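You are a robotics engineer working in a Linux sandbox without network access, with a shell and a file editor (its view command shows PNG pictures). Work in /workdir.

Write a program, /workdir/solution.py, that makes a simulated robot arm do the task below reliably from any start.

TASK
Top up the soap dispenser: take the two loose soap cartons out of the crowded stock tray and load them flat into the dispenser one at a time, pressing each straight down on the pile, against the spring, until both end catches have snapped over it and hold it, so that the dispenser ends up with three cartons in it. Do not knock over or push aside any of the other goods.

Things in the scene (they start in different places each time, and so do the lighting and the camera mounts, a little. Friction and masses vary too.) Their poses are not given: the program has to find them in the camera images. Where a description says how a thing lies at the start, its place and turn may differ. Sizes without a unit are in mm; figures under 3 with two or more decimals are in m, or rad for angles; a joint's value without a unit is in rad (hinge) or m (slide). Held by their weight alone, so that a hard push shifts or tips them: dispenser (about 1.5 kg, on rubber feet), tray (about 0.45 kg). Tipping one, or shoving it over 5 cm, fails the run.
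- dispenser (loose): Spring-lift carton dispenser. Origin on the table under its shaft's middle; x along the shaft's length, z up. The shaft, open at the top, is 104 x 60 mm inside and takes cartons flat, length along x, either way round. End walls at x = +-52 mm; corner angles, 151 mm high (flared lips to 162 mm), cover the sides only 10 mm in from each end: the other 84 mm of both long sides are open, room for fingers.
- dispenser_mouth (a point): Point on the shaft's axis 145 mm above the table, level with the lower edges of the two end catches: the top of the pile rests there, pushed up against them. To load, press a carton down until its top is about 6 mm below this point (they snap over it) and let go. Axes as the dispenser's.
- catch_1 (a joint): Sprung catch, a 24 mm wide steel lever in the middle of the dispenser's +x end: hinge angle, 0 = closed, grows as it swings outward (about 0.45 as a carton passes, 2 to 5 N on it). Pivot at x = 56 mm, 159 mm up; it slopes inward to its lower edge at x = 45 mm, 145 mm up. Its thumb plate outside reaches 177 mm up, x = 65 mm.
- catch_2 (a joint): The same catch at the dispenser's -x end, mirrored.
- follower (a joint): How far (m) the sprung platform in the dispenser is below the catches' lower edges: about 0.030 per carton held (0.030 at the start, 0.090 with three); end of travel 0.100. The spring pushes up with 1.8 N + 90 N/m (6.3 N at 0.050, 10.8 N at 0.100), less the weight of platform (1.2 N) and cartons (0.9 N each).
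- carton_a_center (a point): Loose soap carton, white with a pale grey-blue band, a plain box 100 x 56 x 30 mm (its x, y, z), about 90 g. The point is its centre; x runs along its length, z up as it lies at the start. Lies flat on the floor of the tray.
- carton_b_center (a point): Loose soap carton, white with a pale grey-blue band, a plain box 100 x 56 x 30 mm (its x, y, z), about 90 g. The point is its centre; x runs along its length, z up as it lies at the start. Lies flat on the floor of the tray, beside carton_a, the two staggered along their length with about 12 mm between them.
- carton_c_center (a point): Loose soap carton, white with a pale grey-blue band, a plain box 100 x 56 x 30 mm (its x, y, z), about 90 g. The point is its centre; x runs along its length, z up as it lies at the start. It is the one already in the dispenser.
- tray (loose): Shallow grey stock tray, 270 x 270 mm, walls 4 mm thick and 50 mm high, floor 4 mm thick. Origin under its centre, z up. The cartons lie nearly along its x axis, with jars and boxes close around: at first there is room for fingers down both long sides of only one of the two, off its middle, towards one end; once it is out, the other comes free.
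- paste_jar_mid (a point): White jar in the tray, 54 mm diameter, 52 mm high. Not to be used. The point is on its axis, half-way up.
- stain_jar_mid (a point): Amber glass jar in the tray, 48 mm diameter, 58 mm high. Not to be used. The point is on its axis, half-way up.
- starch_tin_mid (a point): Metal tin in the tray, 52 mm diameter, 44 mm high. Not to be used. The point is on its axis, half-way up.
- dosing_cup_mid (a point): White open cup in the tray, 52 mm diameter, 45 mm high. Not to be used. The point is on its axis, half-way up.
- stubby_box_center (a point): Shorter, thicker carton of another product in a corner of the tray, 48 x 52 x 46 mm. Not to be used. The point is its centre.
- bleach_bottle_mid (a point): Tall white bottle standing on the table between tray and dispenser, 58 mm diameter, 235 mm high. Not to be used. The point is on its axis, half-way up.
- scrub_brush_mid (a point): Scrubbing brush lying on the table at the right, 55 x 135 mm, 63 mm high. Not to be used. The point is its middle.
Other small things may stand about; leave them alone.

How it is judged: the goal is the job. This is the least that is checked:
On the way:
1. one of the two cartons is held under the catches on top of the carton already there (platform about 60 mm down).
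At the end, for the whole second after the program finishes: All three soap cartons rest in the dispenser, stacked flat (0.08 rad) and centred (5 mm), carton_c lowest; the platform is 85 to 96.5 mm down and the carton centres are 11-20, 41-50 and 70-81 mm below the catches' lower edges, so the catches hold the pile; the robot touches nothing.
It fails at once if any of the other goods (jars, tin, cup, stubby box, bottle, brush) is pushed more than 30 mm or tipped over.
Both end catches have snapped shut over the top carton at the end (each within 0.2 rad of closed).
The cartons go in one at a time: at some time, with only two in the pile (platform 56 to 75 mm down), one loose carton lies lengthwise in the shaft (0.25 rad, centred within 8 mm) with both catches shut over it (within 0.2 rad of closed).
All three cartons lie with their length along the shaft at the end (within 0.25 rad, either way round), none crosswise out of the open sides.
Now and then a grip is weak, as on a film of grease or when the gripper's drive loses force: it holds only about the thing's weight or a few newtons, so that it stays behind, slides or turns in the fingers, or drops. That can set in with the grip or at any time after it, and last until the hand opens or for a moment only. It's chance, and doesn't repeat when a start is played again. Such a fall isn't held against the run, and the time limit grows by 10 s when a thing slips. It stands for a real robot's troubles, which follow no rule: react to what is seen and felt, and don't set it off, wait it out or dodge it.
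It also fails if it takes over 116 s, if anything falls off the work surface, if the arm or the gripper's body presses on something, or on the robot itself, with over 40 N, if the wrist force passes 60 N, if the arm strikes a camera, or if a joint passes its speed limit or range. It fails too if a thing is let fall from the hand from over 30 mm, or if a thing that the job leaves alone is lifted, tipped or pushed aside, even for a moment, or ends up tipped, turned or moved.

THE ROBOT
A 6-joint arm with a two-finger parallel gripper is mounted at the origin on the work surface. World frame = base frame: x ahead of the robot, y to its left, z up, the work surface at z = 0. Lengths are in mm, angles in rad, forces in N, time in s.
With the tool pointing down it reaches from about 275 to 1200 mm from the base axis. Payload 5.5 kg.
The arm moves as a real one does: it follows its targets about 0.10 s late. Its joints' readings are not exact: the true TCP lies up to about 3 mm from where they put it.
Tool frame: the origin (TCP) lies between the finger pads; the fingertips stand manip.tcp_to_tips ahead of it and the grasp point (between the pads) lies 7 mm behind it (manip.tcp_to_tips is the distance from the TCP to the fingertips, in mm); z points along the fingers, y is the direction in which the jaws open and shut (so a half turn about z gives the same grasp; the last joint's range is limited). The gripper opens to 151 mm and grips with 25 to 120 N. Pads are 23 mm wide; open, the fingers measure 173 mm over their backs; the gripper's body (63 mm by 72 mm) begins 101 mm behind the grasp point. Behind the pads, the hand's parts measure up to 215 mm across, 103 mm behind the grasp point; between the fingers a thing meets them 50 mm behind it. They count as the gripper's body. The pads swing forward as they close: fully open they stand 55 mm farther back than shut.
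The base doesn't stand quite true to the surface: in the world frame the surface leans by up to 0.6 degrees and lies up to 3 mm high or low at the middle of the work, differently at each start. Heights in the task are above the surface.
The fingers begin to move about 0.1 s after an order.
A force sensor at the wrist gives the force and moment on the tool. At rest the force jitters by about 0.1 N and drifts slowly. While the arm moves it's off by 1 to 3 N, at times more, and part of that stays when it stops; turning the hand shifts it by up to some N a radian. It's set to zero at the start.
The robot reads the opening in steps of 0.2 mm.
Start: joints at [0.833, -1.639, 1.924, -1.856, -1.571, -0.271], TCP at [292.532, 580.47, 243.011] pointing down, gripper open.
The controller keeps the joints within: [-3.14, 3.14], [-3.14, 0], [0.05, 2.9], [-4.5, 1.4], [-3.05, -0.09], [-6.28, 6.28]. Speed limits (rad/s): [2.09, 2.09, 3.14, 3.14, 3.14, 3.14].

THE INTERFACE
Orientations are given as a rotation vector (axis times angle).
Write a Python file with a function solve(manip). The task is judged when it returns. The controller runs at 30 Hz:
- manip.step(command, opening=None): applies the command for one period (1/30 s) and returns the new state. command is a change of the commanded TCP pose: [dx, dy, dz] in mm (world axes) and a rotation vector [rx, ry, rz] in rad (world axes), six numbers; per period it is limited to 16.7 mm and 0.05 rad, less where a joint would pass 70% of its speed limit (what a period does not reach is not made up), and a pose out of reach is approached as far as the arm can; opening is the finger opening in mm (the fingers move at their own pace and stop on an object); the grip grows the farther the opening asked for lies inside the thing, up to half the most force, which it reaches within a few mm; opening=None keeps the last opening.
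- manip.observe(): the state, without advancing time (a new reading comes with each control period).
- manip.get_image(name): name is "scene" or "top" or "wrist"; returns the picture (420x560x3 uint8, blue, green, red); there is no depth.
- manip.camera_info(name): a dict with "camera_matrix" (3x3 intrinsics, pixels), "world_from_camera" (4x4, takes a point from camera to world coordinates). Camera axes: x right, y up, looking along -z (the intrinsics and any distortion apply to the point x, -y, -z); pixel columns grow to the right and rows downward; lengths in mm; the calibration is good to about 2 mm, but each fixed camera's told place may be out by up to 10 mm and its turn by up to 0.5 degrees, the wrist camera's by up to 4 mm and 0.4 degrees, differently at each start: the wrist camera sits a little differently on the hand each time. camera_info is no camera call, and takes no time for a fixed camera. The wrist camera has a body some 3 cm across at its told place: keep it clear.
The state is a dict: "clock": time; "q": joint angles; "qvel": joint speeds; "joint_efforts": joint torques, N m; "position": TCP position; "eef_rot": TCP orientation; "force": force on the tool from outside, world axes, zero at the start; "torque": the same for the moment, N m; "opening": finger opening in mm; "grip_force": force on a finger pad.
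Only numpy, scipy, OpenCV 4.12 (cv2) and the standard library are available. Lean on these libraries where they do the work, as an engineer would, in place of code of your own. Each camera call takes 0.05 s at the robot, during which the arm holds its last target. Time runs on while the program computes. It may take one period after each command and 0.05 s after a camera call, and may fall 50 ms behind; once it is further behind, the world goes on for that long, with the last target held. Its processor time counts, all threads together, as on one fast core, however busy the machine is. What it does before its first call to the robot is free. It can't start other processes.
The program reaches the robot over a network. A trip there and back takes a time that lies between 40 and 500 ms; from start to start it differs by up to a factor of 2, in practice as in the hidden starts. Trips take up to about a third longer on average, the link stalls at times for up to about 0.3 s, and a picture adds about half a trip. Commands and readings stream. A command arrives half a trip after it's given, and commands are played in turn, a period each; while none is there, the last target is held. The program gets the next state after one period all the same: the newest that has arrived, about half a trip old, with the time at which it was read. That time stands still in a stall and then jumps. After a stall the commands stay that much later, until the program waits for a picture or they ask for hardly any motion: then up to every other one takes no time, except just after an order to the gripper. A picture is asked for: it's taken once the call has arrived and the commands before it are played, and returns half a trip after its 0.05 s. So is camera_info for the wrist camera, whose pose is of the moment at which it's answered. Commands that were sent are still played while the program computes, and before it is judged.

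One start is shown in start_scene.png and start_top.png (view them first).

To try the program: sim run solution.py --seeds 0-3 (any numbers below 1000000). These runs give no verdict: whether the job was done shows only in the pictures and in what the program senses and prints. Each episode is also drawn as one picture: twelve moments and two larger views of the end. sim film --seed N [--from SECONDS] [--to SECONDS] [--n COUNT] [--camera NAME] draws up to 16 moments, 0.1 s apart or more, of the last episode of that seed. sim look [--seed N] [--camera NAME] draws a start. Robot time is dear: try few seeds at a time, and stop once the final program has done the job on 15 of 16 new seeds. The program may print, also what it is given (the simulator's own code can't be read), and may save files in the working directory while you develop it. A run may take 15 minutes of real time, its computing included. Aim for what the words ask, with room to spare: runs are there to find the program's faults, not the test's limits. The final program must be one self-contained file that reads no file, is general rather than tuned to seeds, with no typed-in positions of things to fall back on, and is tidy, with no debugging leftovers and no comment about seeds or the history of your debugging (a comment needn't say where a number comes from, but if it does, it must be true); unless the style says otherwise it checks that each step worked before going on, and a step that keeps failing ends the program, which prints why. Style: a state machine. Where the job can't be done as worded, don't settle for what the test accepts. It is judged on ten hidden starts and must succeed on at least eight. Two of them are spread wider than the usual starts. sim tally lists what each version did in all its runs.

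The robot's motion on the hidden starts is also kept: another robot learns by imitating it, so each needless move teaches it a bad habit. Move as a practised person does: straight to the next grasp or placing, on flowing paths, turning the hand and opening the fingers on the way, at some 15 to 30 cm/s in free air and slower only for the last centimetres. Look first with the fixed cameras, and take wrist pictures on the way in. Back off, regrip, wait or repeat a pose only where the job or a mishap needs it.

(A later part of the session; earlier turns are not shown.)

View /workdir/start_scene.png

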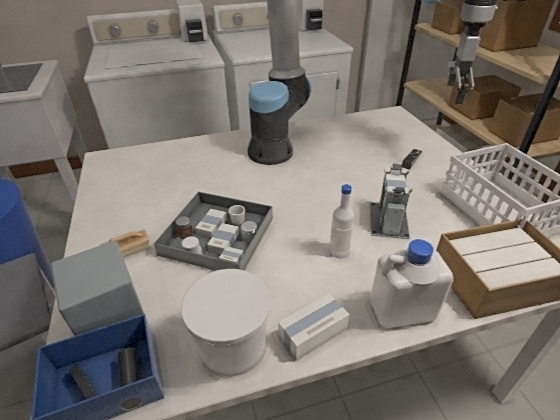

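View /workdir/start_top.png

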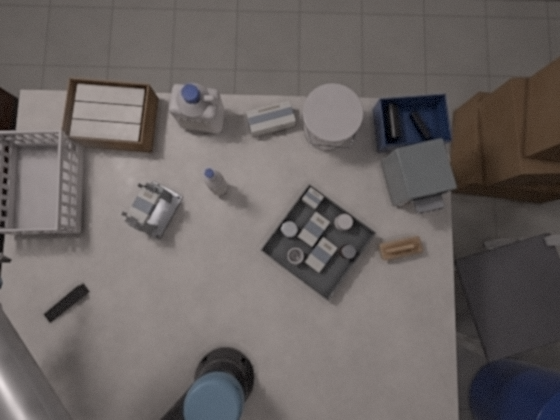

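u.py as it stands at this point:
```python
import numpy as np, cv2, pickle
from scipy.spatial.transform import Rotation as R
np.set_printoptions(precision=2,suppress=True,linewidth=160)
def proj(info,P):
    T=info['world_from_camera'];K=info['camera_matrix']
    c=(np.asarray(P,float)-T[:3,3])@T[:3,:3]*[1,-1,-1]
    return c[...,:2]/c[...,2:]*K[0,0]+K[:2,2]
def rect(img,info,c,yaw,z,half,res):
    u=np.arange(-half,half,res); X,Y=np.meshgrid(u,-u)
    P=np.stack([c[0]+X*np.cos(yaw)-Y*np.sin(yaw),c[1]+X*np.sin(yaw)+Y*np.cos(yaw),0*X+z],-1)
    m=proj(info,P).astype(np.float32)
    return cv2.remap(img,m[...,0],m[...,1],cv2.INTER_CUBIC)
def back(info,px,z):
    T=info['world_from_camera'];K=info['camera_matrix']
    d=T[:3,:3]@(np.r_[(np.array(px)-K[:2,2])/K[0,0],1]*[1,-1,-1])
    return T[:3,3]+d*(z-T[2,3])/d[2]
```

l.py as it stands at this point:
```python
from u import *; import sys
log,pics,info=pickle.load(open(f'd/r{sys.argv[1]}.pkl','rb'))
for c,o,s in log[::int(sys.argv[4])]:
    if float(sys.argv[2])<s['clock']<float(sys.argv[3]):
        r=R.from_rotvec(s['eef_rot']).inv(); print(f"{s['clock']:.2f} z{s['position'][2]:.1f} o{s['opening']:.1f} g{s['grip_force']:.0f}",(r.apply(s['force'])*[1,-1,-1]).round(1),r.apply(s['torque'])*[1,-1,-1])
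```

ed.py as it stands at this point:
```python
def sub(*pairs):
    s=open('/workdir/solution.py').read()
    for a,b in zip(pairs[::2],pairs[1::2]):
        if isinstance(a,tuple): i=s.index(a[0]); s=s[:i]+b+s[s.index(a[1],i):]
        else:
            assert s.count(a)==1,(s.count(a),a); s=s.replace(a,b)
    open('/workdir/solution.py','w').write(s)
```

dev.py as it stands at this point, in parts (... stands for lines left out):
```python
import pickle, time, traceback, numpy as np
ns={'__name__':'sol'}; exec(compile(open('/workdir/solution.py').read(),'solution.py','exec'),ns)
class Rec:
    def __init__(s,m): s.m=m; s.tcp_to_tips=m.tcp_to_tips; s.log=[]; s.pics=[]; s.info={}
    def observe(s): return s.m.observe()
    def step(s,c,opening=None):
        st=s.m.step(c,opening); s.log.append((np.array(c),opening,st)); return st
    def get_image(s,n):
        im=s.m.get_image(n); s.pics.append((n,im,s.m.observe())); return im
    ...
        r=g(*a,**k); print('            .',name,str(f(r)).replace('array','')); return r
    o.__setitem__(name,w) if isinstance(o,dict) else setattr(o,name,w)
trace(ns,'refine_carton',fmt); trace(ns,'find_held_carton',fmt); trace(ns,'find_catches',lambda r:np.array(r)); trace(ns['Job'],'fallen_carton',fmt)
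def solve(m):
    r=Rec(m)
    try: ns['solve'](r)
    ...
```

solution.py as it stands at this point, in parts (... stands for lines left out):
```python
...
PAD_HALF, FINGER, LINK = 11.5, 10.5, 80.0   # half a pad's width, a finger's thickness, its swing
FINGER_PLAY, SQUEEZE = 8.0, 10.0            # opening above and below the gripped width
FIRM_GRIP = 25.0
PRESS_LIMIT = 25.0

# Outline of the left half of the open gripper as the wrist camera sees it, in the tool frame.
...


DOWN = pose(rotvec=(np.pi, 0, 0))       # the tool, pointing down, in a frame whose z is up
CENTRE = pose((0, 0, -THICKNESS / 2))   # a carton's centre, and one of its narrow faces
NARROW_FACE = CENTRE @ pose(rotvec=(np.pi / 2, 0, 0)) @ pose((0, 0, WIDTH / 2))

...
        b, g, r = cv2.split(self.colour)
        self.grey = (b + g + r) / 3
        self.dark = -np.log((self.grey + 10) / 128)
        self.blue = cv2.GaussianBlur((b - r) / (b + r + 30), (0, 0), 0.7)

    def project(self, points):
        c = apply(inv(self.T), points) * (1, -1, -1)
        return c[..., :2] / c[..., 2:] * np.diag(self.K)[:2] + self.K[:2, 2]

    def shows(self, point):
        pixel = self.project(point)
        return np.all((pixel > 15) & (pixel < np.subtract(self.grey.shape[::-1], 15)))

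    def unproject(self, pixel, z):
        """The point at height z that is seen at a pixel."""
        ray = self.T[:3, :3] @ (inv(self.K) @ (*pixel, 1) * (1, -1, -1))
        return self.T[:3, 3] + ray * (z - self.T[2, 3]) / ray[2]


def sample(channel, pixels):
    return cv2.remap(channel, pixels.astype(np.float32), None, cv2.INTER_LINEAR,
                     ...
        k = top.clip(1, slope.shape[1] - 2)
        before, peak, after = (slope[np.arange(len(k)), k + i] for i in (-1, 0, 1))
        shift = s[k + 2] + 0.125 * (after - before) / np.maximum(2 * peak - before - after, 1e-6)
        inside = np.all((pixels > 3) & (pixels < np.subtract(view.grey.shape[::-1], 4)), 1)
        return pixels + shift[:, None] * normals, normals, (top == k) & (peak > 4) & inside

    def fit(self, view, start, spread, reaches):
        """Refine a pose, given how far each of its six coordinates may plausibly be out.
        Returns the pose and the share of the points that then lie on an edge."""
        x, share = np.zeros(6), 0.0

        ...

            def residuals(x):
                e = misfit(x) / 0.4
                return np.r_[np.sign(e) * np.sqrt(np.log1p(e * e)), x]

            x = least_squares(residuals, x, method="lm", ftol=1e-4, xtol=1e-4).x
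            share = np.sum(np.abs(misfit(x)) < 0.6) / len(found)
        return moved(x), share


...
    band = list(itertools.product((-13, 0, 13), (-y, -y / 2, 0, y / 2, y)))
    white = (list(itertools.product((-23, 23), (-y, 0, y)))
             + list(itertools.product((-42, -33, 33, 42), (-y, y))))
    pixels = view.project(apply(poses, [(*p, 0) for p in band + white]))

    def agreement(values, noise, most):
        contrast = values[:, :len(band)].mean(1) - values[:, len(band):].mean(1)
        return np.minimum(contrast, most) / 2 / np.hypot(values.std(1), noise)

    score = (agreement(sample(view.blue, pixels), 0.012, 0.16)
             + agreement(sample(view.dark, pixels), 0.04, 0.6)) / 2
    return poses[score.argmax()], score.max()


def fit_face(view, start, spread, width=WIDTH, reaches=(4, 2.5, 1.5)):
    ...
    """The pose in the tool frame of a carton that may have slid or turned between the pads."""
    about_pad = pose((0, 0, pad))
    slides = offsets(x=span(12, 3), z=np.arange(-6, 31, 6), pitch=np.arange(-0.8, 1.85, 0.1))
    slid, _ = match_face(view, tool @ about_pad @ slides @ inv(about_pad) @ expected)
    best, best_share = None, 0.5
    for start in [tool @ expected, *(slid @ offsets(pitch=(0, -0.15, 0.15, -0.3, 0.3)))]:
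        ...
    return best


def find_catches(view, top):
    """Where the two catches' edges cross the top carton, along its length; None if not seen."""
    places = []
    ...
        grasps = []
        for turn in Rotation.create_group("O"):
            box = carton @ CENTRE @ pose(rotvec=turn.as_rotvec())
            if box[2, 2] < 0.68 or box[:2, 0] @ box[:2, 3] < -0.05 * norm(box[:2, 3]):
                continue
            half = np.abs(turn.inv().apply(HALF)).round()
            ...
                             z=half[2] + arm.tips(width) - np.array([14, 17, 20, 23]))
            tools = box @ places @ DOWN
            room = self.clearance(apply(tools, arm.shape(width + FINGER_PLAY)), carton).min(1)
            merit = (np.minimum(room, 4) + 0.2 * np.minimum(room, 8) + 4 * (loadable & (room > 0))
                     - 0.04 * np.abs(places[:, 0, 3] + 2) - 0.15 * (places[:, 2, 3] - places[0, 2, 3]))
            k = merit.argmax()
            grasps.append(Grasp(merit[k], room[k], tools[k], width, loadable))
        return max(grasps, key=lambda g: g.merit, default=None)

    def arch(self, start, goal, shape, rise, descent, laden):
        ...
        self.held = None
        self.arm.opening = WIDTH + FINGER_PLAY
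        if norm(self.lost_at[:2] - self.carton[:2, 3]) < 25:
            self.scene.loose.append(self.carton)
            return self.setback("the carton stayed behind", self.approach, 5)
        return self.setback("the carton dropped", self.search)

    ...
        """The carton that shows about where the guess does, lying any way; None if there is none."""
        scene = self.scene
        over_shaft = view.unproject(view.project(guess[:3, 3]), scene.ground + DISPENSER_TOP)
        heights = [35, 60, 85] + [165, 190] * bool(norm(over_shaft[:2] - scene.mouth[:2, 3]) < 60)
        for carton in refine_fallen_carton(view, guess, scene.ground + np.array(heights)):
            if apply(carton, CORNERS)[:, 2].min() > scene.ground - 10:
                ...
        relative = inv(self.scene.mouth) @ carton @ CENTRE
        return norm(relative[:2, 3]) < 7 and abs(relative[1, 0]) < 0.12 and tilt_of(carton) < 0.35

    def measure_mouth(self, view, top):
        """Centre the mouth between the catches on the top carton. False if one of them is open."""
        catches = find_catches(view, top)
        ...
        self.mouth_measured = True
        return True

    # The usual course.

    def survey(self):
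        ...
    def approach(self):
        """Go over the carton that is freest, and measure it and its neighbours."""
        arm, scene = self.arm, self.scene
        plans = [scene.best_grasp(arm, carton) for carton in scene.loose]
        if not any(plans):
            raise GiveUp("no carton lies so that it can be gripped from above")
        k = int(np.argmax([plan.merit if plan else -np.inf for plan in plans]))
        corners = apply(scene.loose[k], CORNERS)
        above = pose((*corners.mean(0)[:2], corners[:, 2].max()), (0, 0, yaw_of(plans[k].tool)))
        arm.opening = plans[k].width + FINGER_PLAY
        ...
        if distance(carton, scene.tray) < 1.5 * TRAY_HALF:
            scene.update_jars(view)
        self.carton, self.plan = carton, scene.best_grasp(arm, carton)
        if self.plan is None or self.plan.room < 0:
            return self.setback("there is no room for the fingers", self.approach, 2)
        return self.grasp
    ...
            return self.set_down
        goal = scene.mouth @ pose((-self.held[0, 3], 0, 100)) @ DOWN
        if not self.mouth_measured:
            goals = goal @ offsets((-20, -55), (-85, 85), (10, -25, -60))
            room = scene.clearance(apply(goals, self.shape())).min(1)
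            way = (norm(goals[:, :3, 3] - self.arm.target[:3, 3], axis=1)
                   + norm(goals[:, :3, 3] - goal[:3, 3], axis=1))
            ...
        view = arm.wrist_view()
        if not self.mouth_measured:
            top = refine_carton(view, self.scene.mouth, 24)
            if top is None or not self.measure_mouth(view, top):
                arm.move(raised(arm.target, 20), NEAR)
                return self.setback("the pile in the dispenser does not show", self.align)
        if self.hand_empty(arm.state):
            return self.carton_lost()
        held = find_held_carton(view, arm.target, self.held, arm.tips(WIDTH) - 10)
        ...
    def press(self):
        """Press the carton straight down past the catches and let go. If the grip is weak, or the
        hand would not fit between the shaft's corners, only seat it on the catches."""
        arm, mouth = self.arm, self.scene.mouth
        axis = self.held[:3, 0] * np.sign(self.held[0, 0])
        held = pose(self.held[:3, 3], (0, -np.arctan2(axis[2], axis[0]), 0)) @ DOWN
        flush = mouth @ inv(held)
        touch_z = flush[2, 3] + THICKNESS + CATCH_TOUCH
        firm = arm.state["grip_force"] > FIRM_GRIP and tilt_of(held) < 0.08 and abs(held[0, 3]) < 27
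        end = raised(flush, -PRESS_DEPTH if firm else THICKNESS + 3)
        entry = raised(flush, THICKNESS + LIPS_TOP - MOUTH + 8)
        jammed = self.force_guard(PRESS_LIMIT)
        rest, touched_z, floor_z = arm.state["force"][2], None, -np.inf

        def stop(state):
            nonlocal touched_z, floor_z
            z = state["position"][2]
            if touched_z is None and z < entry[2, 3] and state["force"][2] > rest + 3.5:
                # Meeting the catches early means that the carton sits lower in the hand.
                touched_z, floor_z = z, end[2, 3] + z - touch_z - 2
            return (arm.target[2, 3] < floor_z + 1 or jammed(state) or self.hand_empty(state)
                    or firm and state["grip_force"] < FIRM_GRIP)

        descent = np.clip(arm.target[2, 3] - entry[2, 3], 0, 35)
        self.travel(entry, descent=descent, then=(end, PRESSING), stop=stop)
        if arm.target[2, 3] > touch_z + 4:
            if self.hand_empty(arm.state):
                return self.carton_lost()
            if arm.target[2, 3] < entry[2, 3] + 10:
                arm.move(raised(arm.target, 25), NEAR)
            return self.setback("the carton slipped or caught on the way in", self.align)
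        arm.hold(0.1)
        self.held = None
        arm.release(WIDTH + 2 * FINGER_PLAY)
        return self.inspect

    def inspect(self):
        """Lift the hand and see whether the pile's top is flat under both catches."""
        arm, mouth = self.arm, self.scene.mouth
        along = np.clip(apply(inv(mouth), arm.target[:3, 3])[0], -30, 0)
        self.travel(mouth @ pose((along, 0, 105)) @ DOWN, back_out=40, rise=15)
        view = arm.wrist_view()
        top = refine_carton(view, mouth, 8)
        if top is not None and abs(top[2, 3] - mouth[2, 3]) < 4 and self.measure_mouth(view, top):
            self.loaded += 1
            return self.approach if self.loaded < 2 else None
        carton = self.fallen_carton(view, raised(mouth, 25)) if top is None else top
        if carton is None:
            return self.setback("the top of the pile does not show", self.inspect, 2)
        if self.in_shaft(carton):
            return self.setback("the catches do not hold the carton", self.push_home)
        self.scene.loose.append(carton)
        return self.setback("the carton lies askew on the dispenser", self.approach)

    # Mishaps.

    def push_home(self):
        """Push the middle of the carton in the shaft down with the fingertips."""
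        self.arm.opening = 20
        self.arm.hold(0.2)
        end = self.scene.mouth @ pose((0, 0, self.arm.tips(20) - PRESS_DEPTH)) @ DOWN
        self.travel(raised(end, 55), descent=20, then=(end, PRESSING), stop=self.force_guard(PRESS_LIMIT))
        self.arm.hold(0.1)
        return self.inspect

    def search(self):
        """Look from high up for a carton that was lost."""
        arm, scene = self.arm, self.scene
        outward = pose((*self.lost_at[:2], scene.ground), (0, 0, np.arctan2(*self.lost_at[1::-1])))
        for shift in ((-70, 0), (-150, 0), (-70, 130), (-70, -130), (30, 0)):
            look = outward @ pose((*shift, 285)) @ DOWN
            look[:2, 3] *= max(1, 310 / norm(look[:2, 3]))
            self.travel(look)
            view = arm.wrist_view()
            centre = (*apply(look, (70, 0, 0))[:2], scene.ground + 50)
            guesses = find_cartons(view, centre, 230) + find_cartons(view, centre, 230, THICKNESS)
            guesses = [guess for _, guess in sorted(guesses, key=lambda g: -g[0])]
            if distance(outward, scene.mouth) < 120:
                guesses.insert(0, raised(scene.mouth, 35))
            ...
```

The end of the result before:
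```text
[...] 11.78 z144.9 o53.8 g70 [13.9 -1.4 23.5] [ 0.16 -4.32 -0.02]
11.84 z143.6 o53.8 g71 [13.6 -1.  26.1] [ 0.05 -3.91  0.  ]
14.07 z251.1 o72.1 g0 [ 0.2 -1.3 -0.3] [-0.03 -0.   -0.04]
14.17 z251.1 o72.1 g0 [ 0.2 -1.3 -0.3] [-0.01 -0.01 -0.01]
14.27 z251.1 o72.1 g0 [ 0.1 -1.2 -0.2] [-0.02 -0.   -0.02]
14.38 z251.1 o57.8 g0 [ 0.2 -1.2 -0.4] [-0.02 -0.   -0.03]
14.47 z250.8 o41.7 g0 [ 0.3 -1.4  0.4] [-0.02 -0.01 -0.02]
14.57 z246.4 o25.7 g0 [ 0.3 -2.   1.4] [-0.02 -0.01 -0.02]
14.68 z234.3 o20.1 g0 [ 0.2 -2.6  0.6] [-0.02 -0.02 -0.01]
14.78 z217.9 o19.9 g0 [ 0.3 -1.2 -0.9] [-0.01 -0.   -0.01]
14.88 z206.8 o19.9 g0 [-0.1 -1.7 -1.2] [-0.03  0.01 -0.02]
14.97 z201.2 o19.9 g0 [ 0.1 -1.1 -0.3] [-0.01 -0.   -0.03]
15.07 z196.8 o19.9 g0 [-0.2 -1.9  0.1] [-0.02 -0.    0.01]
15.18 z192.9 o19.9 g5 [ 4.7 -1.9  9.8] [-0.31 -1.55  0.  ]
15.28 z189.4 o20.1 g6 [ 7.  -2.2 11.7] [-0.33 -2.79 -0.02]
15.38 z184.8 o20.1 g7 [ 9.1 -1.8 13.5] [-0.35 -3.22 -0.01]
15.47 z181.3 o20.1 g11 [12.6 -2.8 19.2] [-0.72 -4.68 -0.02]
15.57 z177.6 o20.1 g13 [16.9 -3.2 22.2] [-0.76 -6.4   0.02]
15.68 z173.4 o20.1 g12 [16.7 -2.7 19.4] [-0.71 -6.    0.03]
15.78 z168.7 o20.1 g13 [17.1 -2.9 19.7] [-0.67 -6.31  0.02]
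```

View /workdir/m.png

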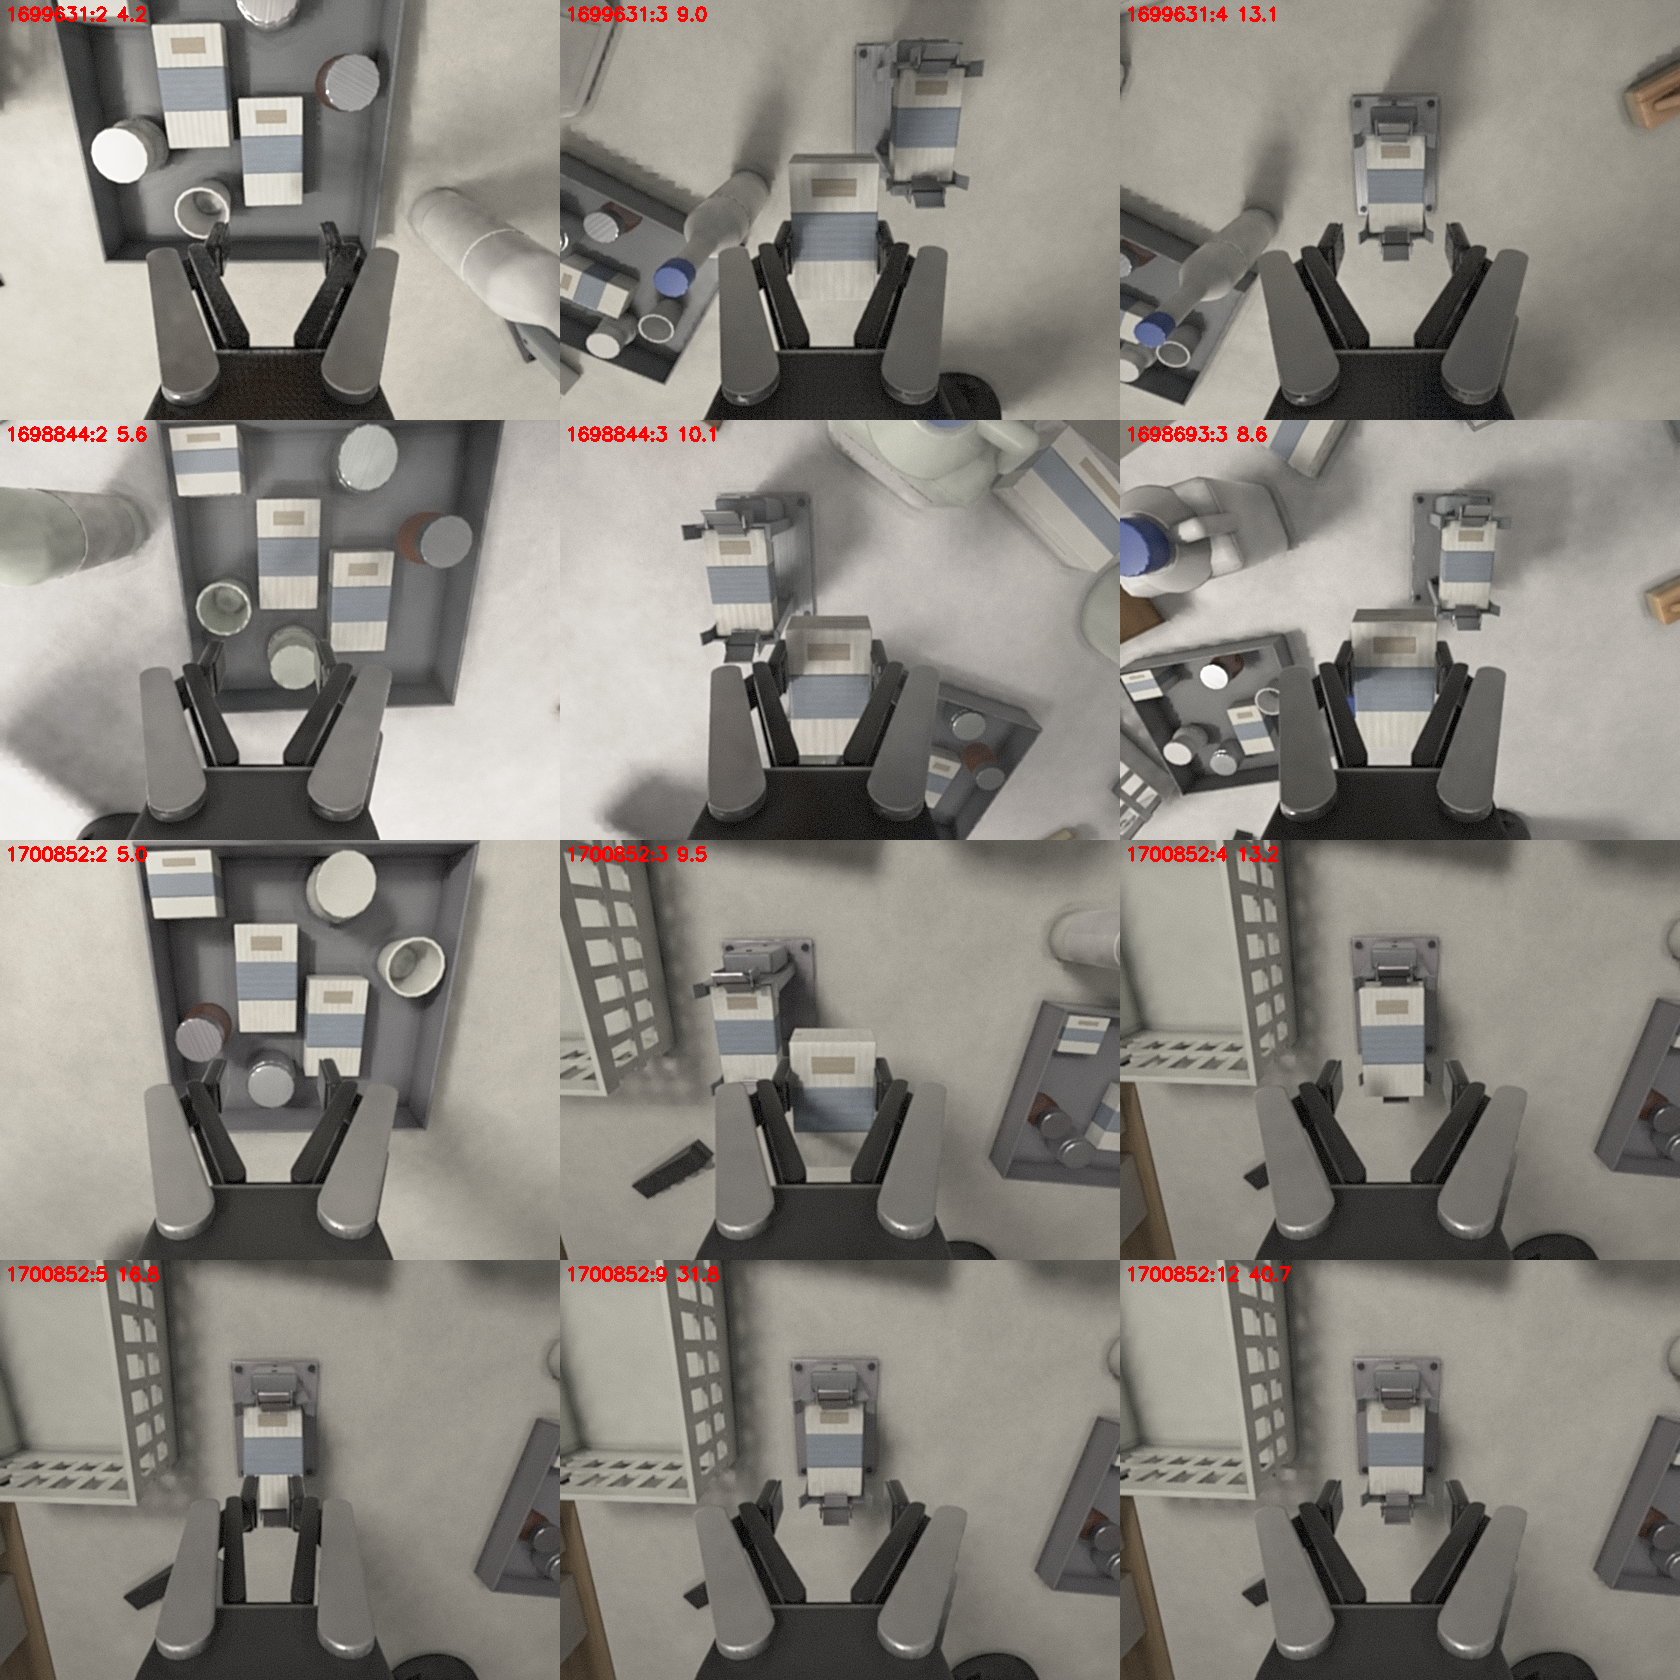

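```bash
cd /workdir; cat > w.py <<'E'
from u import *; import solution as S; from solution import *
tool=lambda s:pose(s['position'],s['eef_rot'])
_c={}
def load(f,k):
    if f not in _c:
        log,pics,info=pickle.load(open(f'd/r{f}.pkl','rb')); K=info['wrist']['camera_matrix']
        _c[f]=(pics,K,calibrate_mount(View(pics[1][1],K,inv(tool(pics[1][2]))@info['wrist']['world_from_camera'])))
    pics,K,M=_c[f]; T=tool(pics[k][2]); v=View(pics[k][1],K,T@M); v.im=pics[k][1]; v.s=pics[k][2]; v.M=M
    if hasattr(v,'hide_hand'): v.hide_hand(T,v.s['opening'],11-80+np.sqrt(6400-v.s['opening']**2/4))
    return v,T
fmt=lambda T:None if T is None else np.r_[T[:3,3],Rotation.from_matrix(T[:3,:3]).as_euler('xyz',degrees=True)].round(1)
last={}
_l=Edges.locate
def loc(s,v,T,r):
    o=_l(s,v,T,r); last['o']=o; return o
Edges.locate=loc
def draw(v,F,pts=True):
    X,Y=np.meshgrid(np.arange(-75,75,.25),-np.arange(-45,45,.25)); o=cv2.remap(v.im,v.project(apply(F,np.stack([X,Y,0*X],-1))).astype(np.float32),None,cv2.INTER_CUBIC)
    for x0,x1,y in((-50,50,28),(-18,18,28),(28,40,14)):
        for x in (x0,x1):
            for yy in (-y,y): cv2.drawMarker(o,(300+4*x,180+4*yy),(0,0,255),0,10)
    H=cv2.getPerspectiveTransform(np.float32(v.project(apply(F,[(-75,45,0),(75,45,0),(75,-45,0),(-75,-45,0)]))),np.float32([(0,0),(600,0),(600,360),(0,360)]))
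    if pts:
        for p,ok in zip(cv2.perspectiveTransform(last['o'][0][None],H)[0],last['o'][2]):
            if ok: cv2.circle(o,tuple(np.round(p).astype(int).tolist()),1,(0,200,0),-1)
    return o
def sheet(out,n=3,name='m.png'):
    while len(out)%n: out.append(out[0]*0)
    cv2.imwrite(name,np.vstack([np.hstack(out[i:i+n]) for i in range(0,len(out),n)]))
P=lambda x,y,z,a:pose((x,y,z),(0,0,np.radians(a)))
E
cat > t5.py <<'E'
from w import *
out=[]
for f,k,g in((1699631,3,11),(1699631,6,2),(1698844,3,-24),(1698693,3,-16),(1700852,3,-21),(1700852,8,2)):
    v,T=load(f,k); h,sh=fit_face(v,T@pose((g,0,-17))@DOWN,[3,1,3,.01,.02,.01]); print(fmt(inv(T)@h),sh,match_face(v,h[None])[1]); out.append(draw(v,h))
for f,k,m in((1699631,3,P(521,-198,148,-34)),(1699631,4,P(521,-198,148,-34)),(1698844,3,P(627,159,147,31)),(1698693,3,P(617,-194,147,-28)),(1700852,3,P(521,356,146,5)),(1700852,9,P(521,356,146,5)),(1700852,2,P(443,-111,35,-2)),(1700852,2,P(391,-177,35,-2)),(1699631,2,P(543,228,40,25))):
    v,T=load(f,k); h=refine_carton(v,m,8); print(fmt(h)); out.append(draw(v,h))
sheet(out)
E
python3 t5.py; python3 l.py 1699631 5.9 11.9 1 | awk '{print $1,$2,$3,$4}' | awk '$4!=p{print} {p=$4}'
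```

View /workdir/m.png

```text
[ 12.8   0.1 -17.2 179.2  -4.6  -0.2] 0.3670886075949367 0.75548065
[   1.6    0.2  -15.7 -180.     0.4   -0.1] 0.6392405063291139 0.79616547
[-23.1  -0.1 -16.2 180.   -0.3  -0. ] 0.6139240506329114 0.41857457
[ -16.6    0.3  -16.  -179.6    0.8    0.1] 0.5443037974683544 0.50728023
[-18.5   0.9 -16.8 180.    1.9  -0.1] 0.5886075949367089 0.5774224
[  1.7   0.5 -14.9 179.8   0.9  -0.2] 0.7531645569620253 0.7047286
[ 520.7 -198.3  147.6    0.     0.   -33.8]
[ 521.9 -198.7  149.4    0.     0.   -33.9]
[627.2 158.9 147.1   0.    0.   30.9]
[ 616.9 -193.6  146.5    0.     0.   -28.3]
[521.2 355.9 146.    0.    0.    5.1]
[518.1 355.3 147.3   0.    0.    5.4]
[ 443.6 -111.3   36.     0.     0.    -1.9]
[ 391.4 -177.4   31.9    0.     0.    -2.4]
[542.8 228.1  42.3   0.    0.   25.7]
5.93 z25.7 o53.8 g62
6.42 z25.8 o53.8 g63
10.78 z172.0 o53.8 g64
10.92 z165.9 o53.8 g63
10.94 z164.8 o53.8 g64
10.97 z163.4 o53.8 g63
11.01 z162.0 o53.8 g64
11.68 z131.8 o53.8 g63
11.78 z130.1 o53.8 g64
11.88 z130.0 o55.5 g20
```

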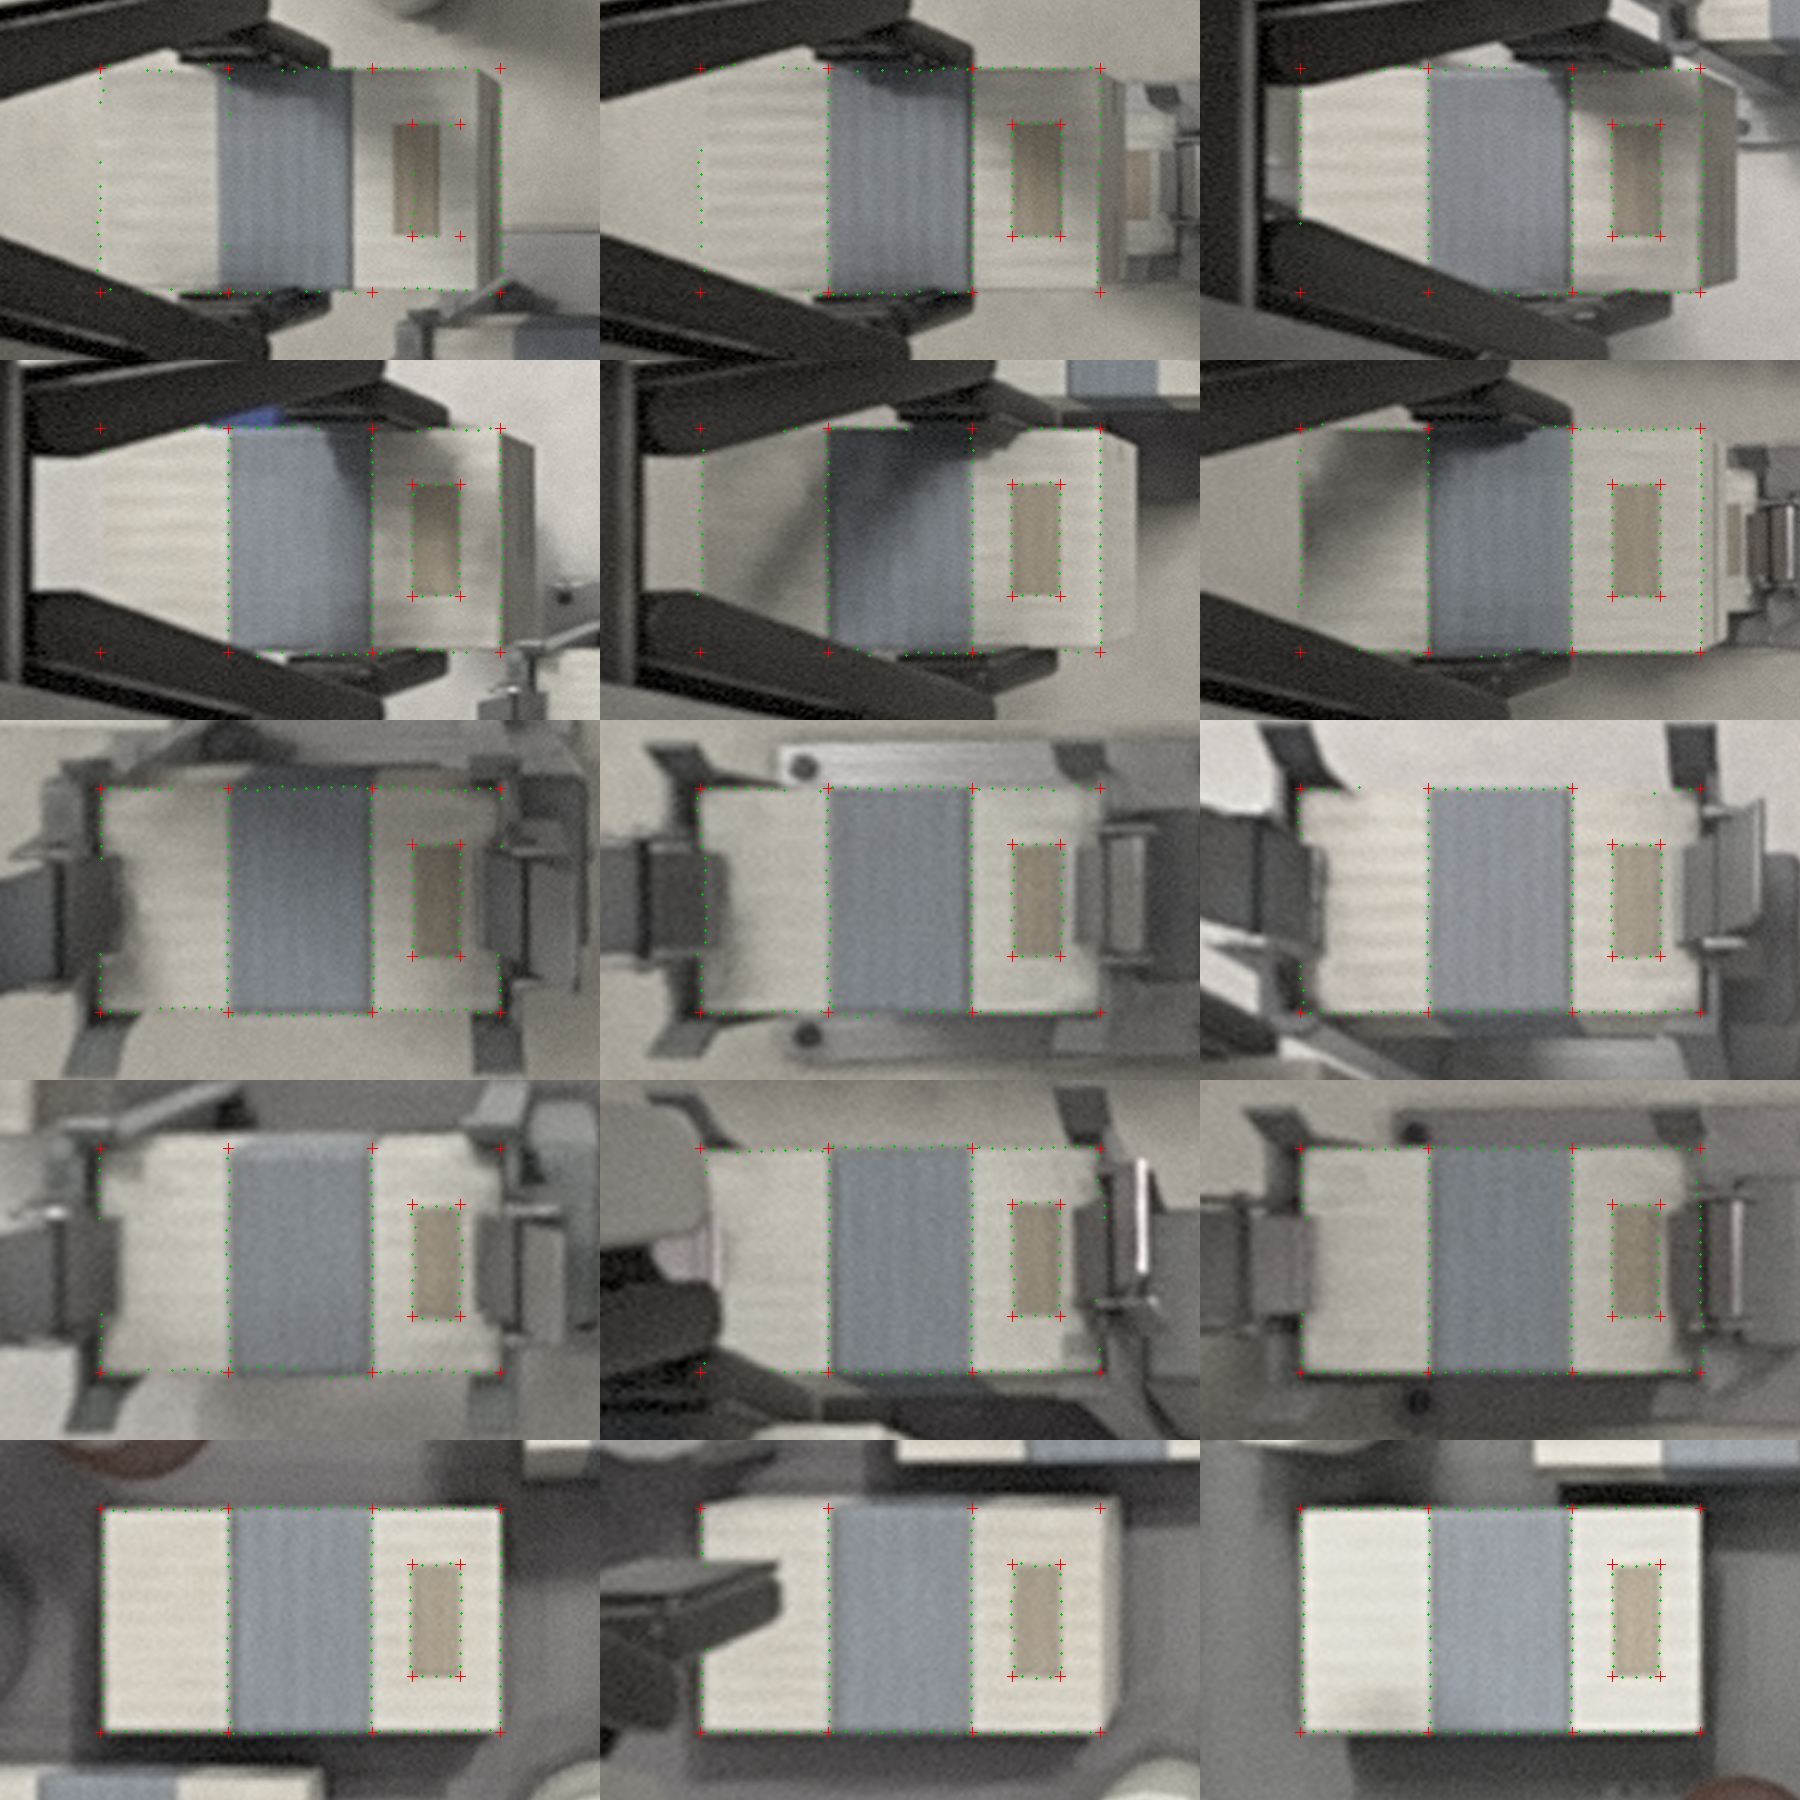

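```bash
cd /workdir; python3 - <<'E'
from ed import sub
sub('''(b + r + 30), (0, 0), 0.7)
''','''(b + r + 30), (0, 0), 0.7)
        self.clear = np.zeros(self.grey.shape, np.uint8)    # 1 where the scene can be seen
        self.clear[4:-4, 4:-4] = 1

    def hide_hand(self, tool, opening, tips):
        """Mark the pixels that the fingers, their links and the gripper's body cover."""
        pad = opening / 2
        finger = list(itertools.product((-PAD_HALF, PAD_HALF), (pad, pad + FINGER), (tips, tips - 45)))
        links = [(-14, pad + 5, tips - 46), (14, pad + 8, tips - 40), (21, pad + 33, tips - 58),
                 (21, 33, -140), (14, 7, -116), (-14, 7, -116)]
        body = list(itertools.product((14,), (0, 36), (-119, -150)))
        for part, side in itertools.product((finger, links, body), (-1, 1)):
            hull = cv2.convexHull(np.int32(self.project(apply(tool, np.multiply(part, (1, side, 1))))))
            cv2.fillConvexPoly(self.clear, hull, 0)
            cv2.polylines(self.clear, [hull], True, 0, 5)
''',
('        inside = np.all((pixels > 3)','    def fit(self'),'''        found = (top == k) & (peak > 4) & (sample(view.clear, pixels[None])[0] > 0)
        return pixels + shift[:, None] * normals, normals, found

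''',
"return np.r_[np.sign(e)","return np.r_[0.5 * np.sign(e)",
"            share = np.sum(np.abs(misfit(x)) < 0.6) / len(found)\n",'''            in_sight = sample(view.clear, view.project(apply(moved(x), self.points))[None]).sum()
            share = np.sum(np.abs(misfit(x)) < 0.6) / max(in_sight, 0.6 * len(found))
''',
"the share of the points that","the share of the points in sight that",
('    def agreement(','    score = (agreement'),'''    clear = sample(view.clear, pixels) + 1e-6
    in_band = np.arange(clear.shape[1]) < len(band)

    def agreement(values, noise, most):
        inside, outside, mean = (np.average(values, 1, clear * part) for part in (in_band, ~in_band, 1))
        variance = np.average((values - mean[:, None]) ** 2, 1, clear)
        return np.minimum(inside - outside, most) / 2 / np.sqrt(variance + noise ** 2)

''',
"0.04, 0.6)) / 2\n","0.04, 0.6)) / 2\n    score *= np.minimum(1, clear[:, ~in_band].mean(1) + 0.3)\n",
"in band + white]))\n\n","in band + white]))\n",
('    slid, _ = match_face','def find_catches'),'''    faces = tool @ about_pad @ slides @ inv(about_pad) @ expected
    turned_away = (inv(faces) @ view.T)[:, 2, 3] < 0
    faces[turned_away] = faces[turned_away] @ UNDERSIDE
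    slid, _ = match_face(view, faces[(inv(faces) @ view.T)[:, 2, 3] > 25])
    best, best_share = None, 0.45
    for start in [tool @ expected, *(slid @ offsets(pitch=(0, -0.15, 0.15, -0.3, 0.3)))]:
        face, _ = fit_face(view, start, [8, 0.5, 8, 0.01, 0.1, 0.005], reaches=(7, 4))
        face, share = fit_face(view, face, [8, 0.5, 8, 0.01, 0.1, 0.005], reaches=(2.5, 1.5))
        if share > best_share and match_face(view, face[None])[1] > 0.4:
            best, best_share = inv(tool) @ face, share
        if best_share > 0.75:
            break
    if best is None:
        return None
    if best[1, 1] * expected[1, 1] < 0:
        best = best @ UNDERSIDE
    shift, turn = best[:3, 3] - expected[:3, 3], turn_between(expected, best)
    if norm(shift) < 3 and norm(turn) < 0.04:      # it has not moved: two measurements of one pose
        return pose(shift / 2, turn / 2) @ expected
    return best


''',
("CENTRE = pose","\n\ndef apply"),'''CENTRE = pose((0, 0, -THICKNESS / 2))   # a carton's centre and other faces, from its upper face
NARROW_FACE = CENTRE @ pose(rotvec=(np.pi / 2, 0, 0)) @ pose((0, 0, WIDTH / 2))
UNDERSIDE = pose((0, 0, -THICKNESS)) @ DOWN
''',
("    def measure_mouth","    # The usual course"),"",
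'''            goals = goal @ offsets((-20, -55), (-85, 85), (10, -25, -60))
''','''            goals = scene.mouth @ offsets((-35, -55), (-85, 85), (100, 125, 160)) @ DOWN
''',
'''            if top is None or not self.measure_mouth(view, top):
                arm.move(raised(arm.target, 20), NEAR)
                return self.setback("the pile in the dispenser does not show", self.align)
''','''            if top is None:
                arm.move(raised(arm.target, 20), NEAR)
                return self.setback("the pile in the dispenser does not show", self.align)
            self.scene.mouth, self.mouth_measured = top, True
''',
("        arm, mouth = self.arm, self.scene.mouth\n        along","    def search"),'''        arm, mouth = self.arm, self.scene.mouth
        arm.opening = WIDTH + 2 * FINGER_PLAY
        along = np.clip(apply(inv(mouth), arm.target[:3, 3])[0], -30, 10)
        self.travel(mouth @ pose((along, 0, 105)) @ DOWN, back_out=40, rise=15)
        view = arm.wrist_view()
        top = refine_carton(view, mouth, 8)
        if top is None:
            top = self.fallen_carton(view, raised(mouth, 25))
        if top is None:
            return self.setback("the top of the pile does not show", self.inspect, 2)
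        if not self.in_shaft(top):
            self.scene.loose.append(top)
            return self.setback("the carton lies askew on the dispenser", self.approach)
        catches = find_catches(view, top) or [-CATCH_EDGE, CATCH_EDGE]
        if abs(top[2, 3] - mouth[2, 3]) > 5 or np.ptp(catches) > 2 * CATCH_EDGE + 3.5:
            self.carton = top
            return self.setback("the catches do not hold the carton", self.push_home)
        self.scene.mouth = level(top @ pose((np.clip(np.mean(catches), -1.5, 1.5), 0, 0)))
        self.loaded += 1
        return self.approach if self.loaded < 2 else None

    # Mishaps.

    def push_home(self):
        """Push the carton that lies in the shaft down with the fingertips, easing it to the middle."""
        arm, mouth = self.arm, self.scene.mouth
        arm.release(30)
        end = mouth @ pose((0, 0, arm.tips(30) - PRESS_DEPTH)) @ DOWN
        x, y, z = apply(inv(mouth), (self.carton @ CENTRE)[:3, 3])
        touch = mouth @ pose((x, y, max(z + THICKNESS / 2, 10) + arm.tips(30))) @ DOWN
        centred = raised(end, touch[2, 3] - end[2, 3] - 10)
        entry = raised(touch, 12)
        arm.follow([(line(arm.target, entry), FAST), (line(entry, touch), PRESSING),
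                    (line(touch, centred), PRESSING), (line(centred, end), PRESSING)],
                   end, stop=self.force_guard(PRESS_LIMIT))
        arm.hold(0.1)
        arm.move(raised(arm.target, 15), NEAR)
        return self.inspect

''',
"PRESS_LIMIT = 25.0","PRESS_LIMIT = 32.0",
"[165, 190] * bool","[145, 170, 190] * bool",
("        plans = [scene.best_grasp","        corners = apply(scene.loose[k]"),'''        plans = [scene.best_grasp(arm, carton) for carton in scene.loose]
        # One that lies on the dispenser must go first.
        k = np.argmax([plan.merit - distance(carton, arm.target) / 200 + 100 * (carton[2, 3] > MOUTH)
                       for plan, carton in zip(plans, scene.loose)])
''',
"box[2, 2] < 0.68","box[2, 2] < 0.57",
"key=lambda g: g.merit, default=None)","key=lambda g: g.merit)",
"+ 4 * (loadable & (room > 0))\n","+ 4 * (loadable & (room > 0))\n                     - 3 * tilt_of(box)",
"                     - 0.04 * np.abs(places[:, 0, 3] + 2) - 0.15"," - 0.04 * np.abs(places[:, 0, 3] + 2)\n                     - 0.15",
"if self.plan is None or self.plan.room < 0","if self.plan.room < 0",
"            self.scene.loose.append(self.carton)\n","            self.scene.loose.append(self.carton)\n",
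)
s=open('dev.py').read()
s=s.replace("        st=s.m.step(c,opening);","""        j=JOB[0]
        if FAULT and j.held is not None and j.plan.loadable and s.faults:
            s.n+=1; t0,T,o=s.faults[0]
            if s.n==t0: print('      ## FAULT',T,round(o,2),j.arm.target[:3,3])
            if t0<=s.n<t0+T: opening=o
            if s.n>=t0+T: s.faults.pop(0); s.n=-10**6
        elif j.held is None: s.n=0
        st=s.m.step(c,opening);""").replace("s.info={}","s.info={}; s.n=0; g=np.random.default_rng(time.time_ns()); s.faults=[(int(g.integers(*FAULT[0])),int(g.integers(*FAULT[1])),g.uniform(*FAULT[2])) for _ in range(2)] if FAULT else []")
s=s.replace("class Rec:","""FAULT=eval(open('/workdir/fault.txt').read()); JOB=[]
_i=ns['Job'].__init__
def init(s,m): JOB[:]=[s]; _i(s,m)
ns['Job'].__init__=init
class Rec:""").replace("def solve(m):","trace(ns['Job'],'grasp',lambda r:(fmt(JOB[0].held),round(float(JOB[0].plan.room),1),float(JOB[0].plan.width)))\ndef solve(m):")
open('dev.py','w').write(s)
E
echo None > fault.txt; sim run dev.py --seeds 1-4
```

```text
seed 1: ran (28.51 s, 1.25 s of it while the program computed)
  peaks (forces smoothed over 0.04 s; joint_speed as a share of its limit): {'wrist_N': 16.69, 'joint_speed': 0.36}
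  printed:
      0.0 s  survey
      0.0 s  approach
                . refine_carton (([ 480.7, -154.4,   36.8]), ([0. , 0. , 8.6]))
                . refine_carton (([ 445.5, -231.3,   36.8]), ([0. , 0. , 9.3]))
      5.7 s  w
                . grasp ((([-23. ,   0. , -17.1]), ([-180.,    0.,    0.])), 8.1, 56.0)
      7.6 s  carry
      9.4 s  align
                . refine_carton (([627. , 159. , 146.1]), ([ 0. ,  0. , 31.3]))
                . find_held_carton (([-23.3,   0.1, -16.1]), ([-180. ,   -0.4,   -0.1]))
     10.1 s  press
     12.8 s  inspect
                . refine_carton (([626.3, 159.2, 145.3]), ([ 0. ,  0. , 31.4]))
                . find_catches [ 44.  -44.8]
     14.4 s  approach
                . refine_carton (([ 445.8, -231.6,   37.1]), ([0. , 0. , 9.3]))
     17.5 s  w
                . grasp ((([  2. ,   0. , -17.1]), ([-180.,    0.,    0.])), 10.9, 56.0)
     19.6 s  carry
     22.4 s  align
                . find_held_carton (([  1.2,  -0.2, -14.1]), ([179.9,  -1.5,  -0.1]))
     23.1 s  press
     25.4 s  inspect
                . refine_carton (([626.6, 159.9, 146. ]), ([ 0. ,  0. , 31.2]))
                . find_catches [ 43.7 -44.6]
    Both cartons are loaded and held by the catches.
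    log /workdir/d/r1734631.pkl
seed 2: ran (26.3 s, 1.3 s of it while the program computed)
  peaks (forces smoothed over 0.04 s; joint_speed as a share of its limit): {'wrist_N': 14.35, 'joint_speed': 0.24}
  printed:
      0.0 s  survey
      0.0 s  approach
                . refine_carton (([571.6, 308. ,  40.6]), ([  0. ,   0. , -15.5]))
                . refine_carton (([501.6, 258.5,  39.6]), ([  0.,   0., -18.]))
      4.0 s  w
                . grasp ((([-17. ,   0. , -17.1]), ([-180.,    0.,    0.])), 8.7, 56.0)
      5.7 s  carry
      8.1 s  align
                . refine_carton (([ 617. , -193.1,  148.1]), ([  0. ,   0. , -28.3]))
                . find_held_carton (([-17. ,   0.2, -16.3]), ([-179.8,    0.6,    0.1]))
      8.6 s  press
     11.4 s  inspect
                . refine_carton (([ 616.5, -192.5,  146.1]), ([  0. ,   0. , -28.2]))
                . find_catches [ 42.8 -45. ]
     12.8 s  approach
                . refine_carton (([501.9, 258.6,  39.3]), ([  0. ,   0. , -17.9]))
     15.8 s  w
                . grasp ((([  2. ,   0. , -17.1]), ([-180.,    0.,    0.])), 9.3, 56.0)
     17.6 s  carry
     20.5 s  align
                . find_held_carton (([ -0.2,   0.2, -11.3]), ([-179.8,   -3.3,    0.1]))
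     21.1 s  press
     23.4 s  inspect
                . refine_carton (([ 614. , -190.8,  147.1]), ([  0.,   0., -28.]))
                . find_catches None
    Both cartons are loaded and held by the catches.
    log /workdir/d/r1734326.pkl
seed 3: ran (26.92 s, 1.11 s of it while the program computed)
  peaks (forces smoothed over 0.04 s; joint_speed as a share of its limit): {'wrist_N': 17.41, 'joint_speed': 0.38}
  printed:
      0.0 s  survey
      0.0 s  approach
                . refine_carton (([ 442.9, -110.5,   34.8]), ([ 0. ,  0. , -2.1]))
                . refine_carton (([ 390.8, -176.2,   31.6]), ([ 0. ,  0. , -2.5]))
      5.0 s  w
                . grasp ((([-20. ,   0. , -17.1]), ([-180.,    0.,    0.])), 8.0, 56.0)
      6.8 s  carry
      9.0 s  align
                . refine_carton (([520.9, 357. , 145.1]), ([0. , 0. , 5.2]))
                . find_held_carton (([-19.7,   0.2, -16.5]), ([-180. ,    0.8,   -0. ]))
      9.6 s  press
     12.2 s  inspect
                . refine_carton (([519.6, 357. , 145.6]), ([0. , 0. , 5.6]))
                . find_catches [ 43.7 -45.8]
     13.7 s  approach
                . refine_carton (([ 391.7, -176.3,   33.2]), ([ 0. ,  0. , -2.7]))
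     16.8 s  w
                . grasp ((([  2. ,   0. , -17.1]), ([-180.,    0.,    0.])), 9.1, 56.0)
     18.6 s  carry
     21.4 s  align
                . find_held_carton (([  1.8,  -0. , -15.9]), ([179.9,   0.3,   0. ]))
     21.9 s  press
     24.1 s  inspect
                . refine_carton (([518.4, 357.1, 145.8]), ([0. , 0. , 5.5]))
                . find_catches [ 45.  -41.4]
    Both cartons are loaded and held by the catches.
    log /workdir/d/r1734350.pkl
seed 4: ran (25.49 s, 1.23 s of it while the program computed)
  peaks (forces smoothed over 0.04 s; joint_speed as a share of its limit): {'wrist_N': 15.77, 'joint_speed': 0.25}
  printed:
      0.0 s  survey
      0.0 s  approach
                . refine_carton (([574.9, 165.4,  38.8]), ([  0. ,   0. , -13.3]))
                . refine_carton (([508.5, 114.1,  40.9]), ([  0. ,   0. , -15.6]))
      4.5 s  w
                . grasp ((([-18. ,   0. , -17.1]), ([180.,   0.,   0.])), 8.3, 56.0)
      6.3 s  carry
      8.1 s  align
                . refine_carton (([ 573.1, -195.2,  149.4]), ([  0. ,   0. , -28.5]))
                . find_held_carton None
             the carton in the hand does not show
      8.7 s  align
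                . find_held_carton (([-18.1,   0.2, -15.9]), ([-179.9,   -0.4,   -0.2]))
      9.4 s  press
     12.0 s  inspect
                . refine_carton (([ 573. , -194.8,  149.1]), ([  0. ,   0. , -28.6]))
                . find_catches [ 43.4 -46. ]
     13.4 s  approach
                . refine_carton (([508.5, 113.7,  39.3]), ([  0. ,   0. , -15.7]))
     15.8 s  w
                . grasp ((([  2. ,   0. , -17.1]), ([-180.,    0.,    0.])), 11.1, 56.0)
     17.6 s  carry
     19.6 s  align
                . find_held_carton (([  0.5,   0.2, -12. ]), ([179.9,  -2.4,   0.2]))
     20.2 s  press
     22.5 s  inspect
                . refine_carton (([ 570.3, -192.8,  149.9]), ([  0. ,   0. , -28.5]))
                . find_catches None
    Both cartons are loaded and held by the catches.
    log /workdir/d/r1734427.pkl
seed 1 drawn, picture: /workdir/pics/film_28_1.png
seed 2 drawn, picture: /workdir/pics/film_28_2.png
seed 3 drawn, picture: /workdir/pics/film_28_3.png
seed 4 drawn, picture: /workdir/pics/film_28_4.png
4 run
```

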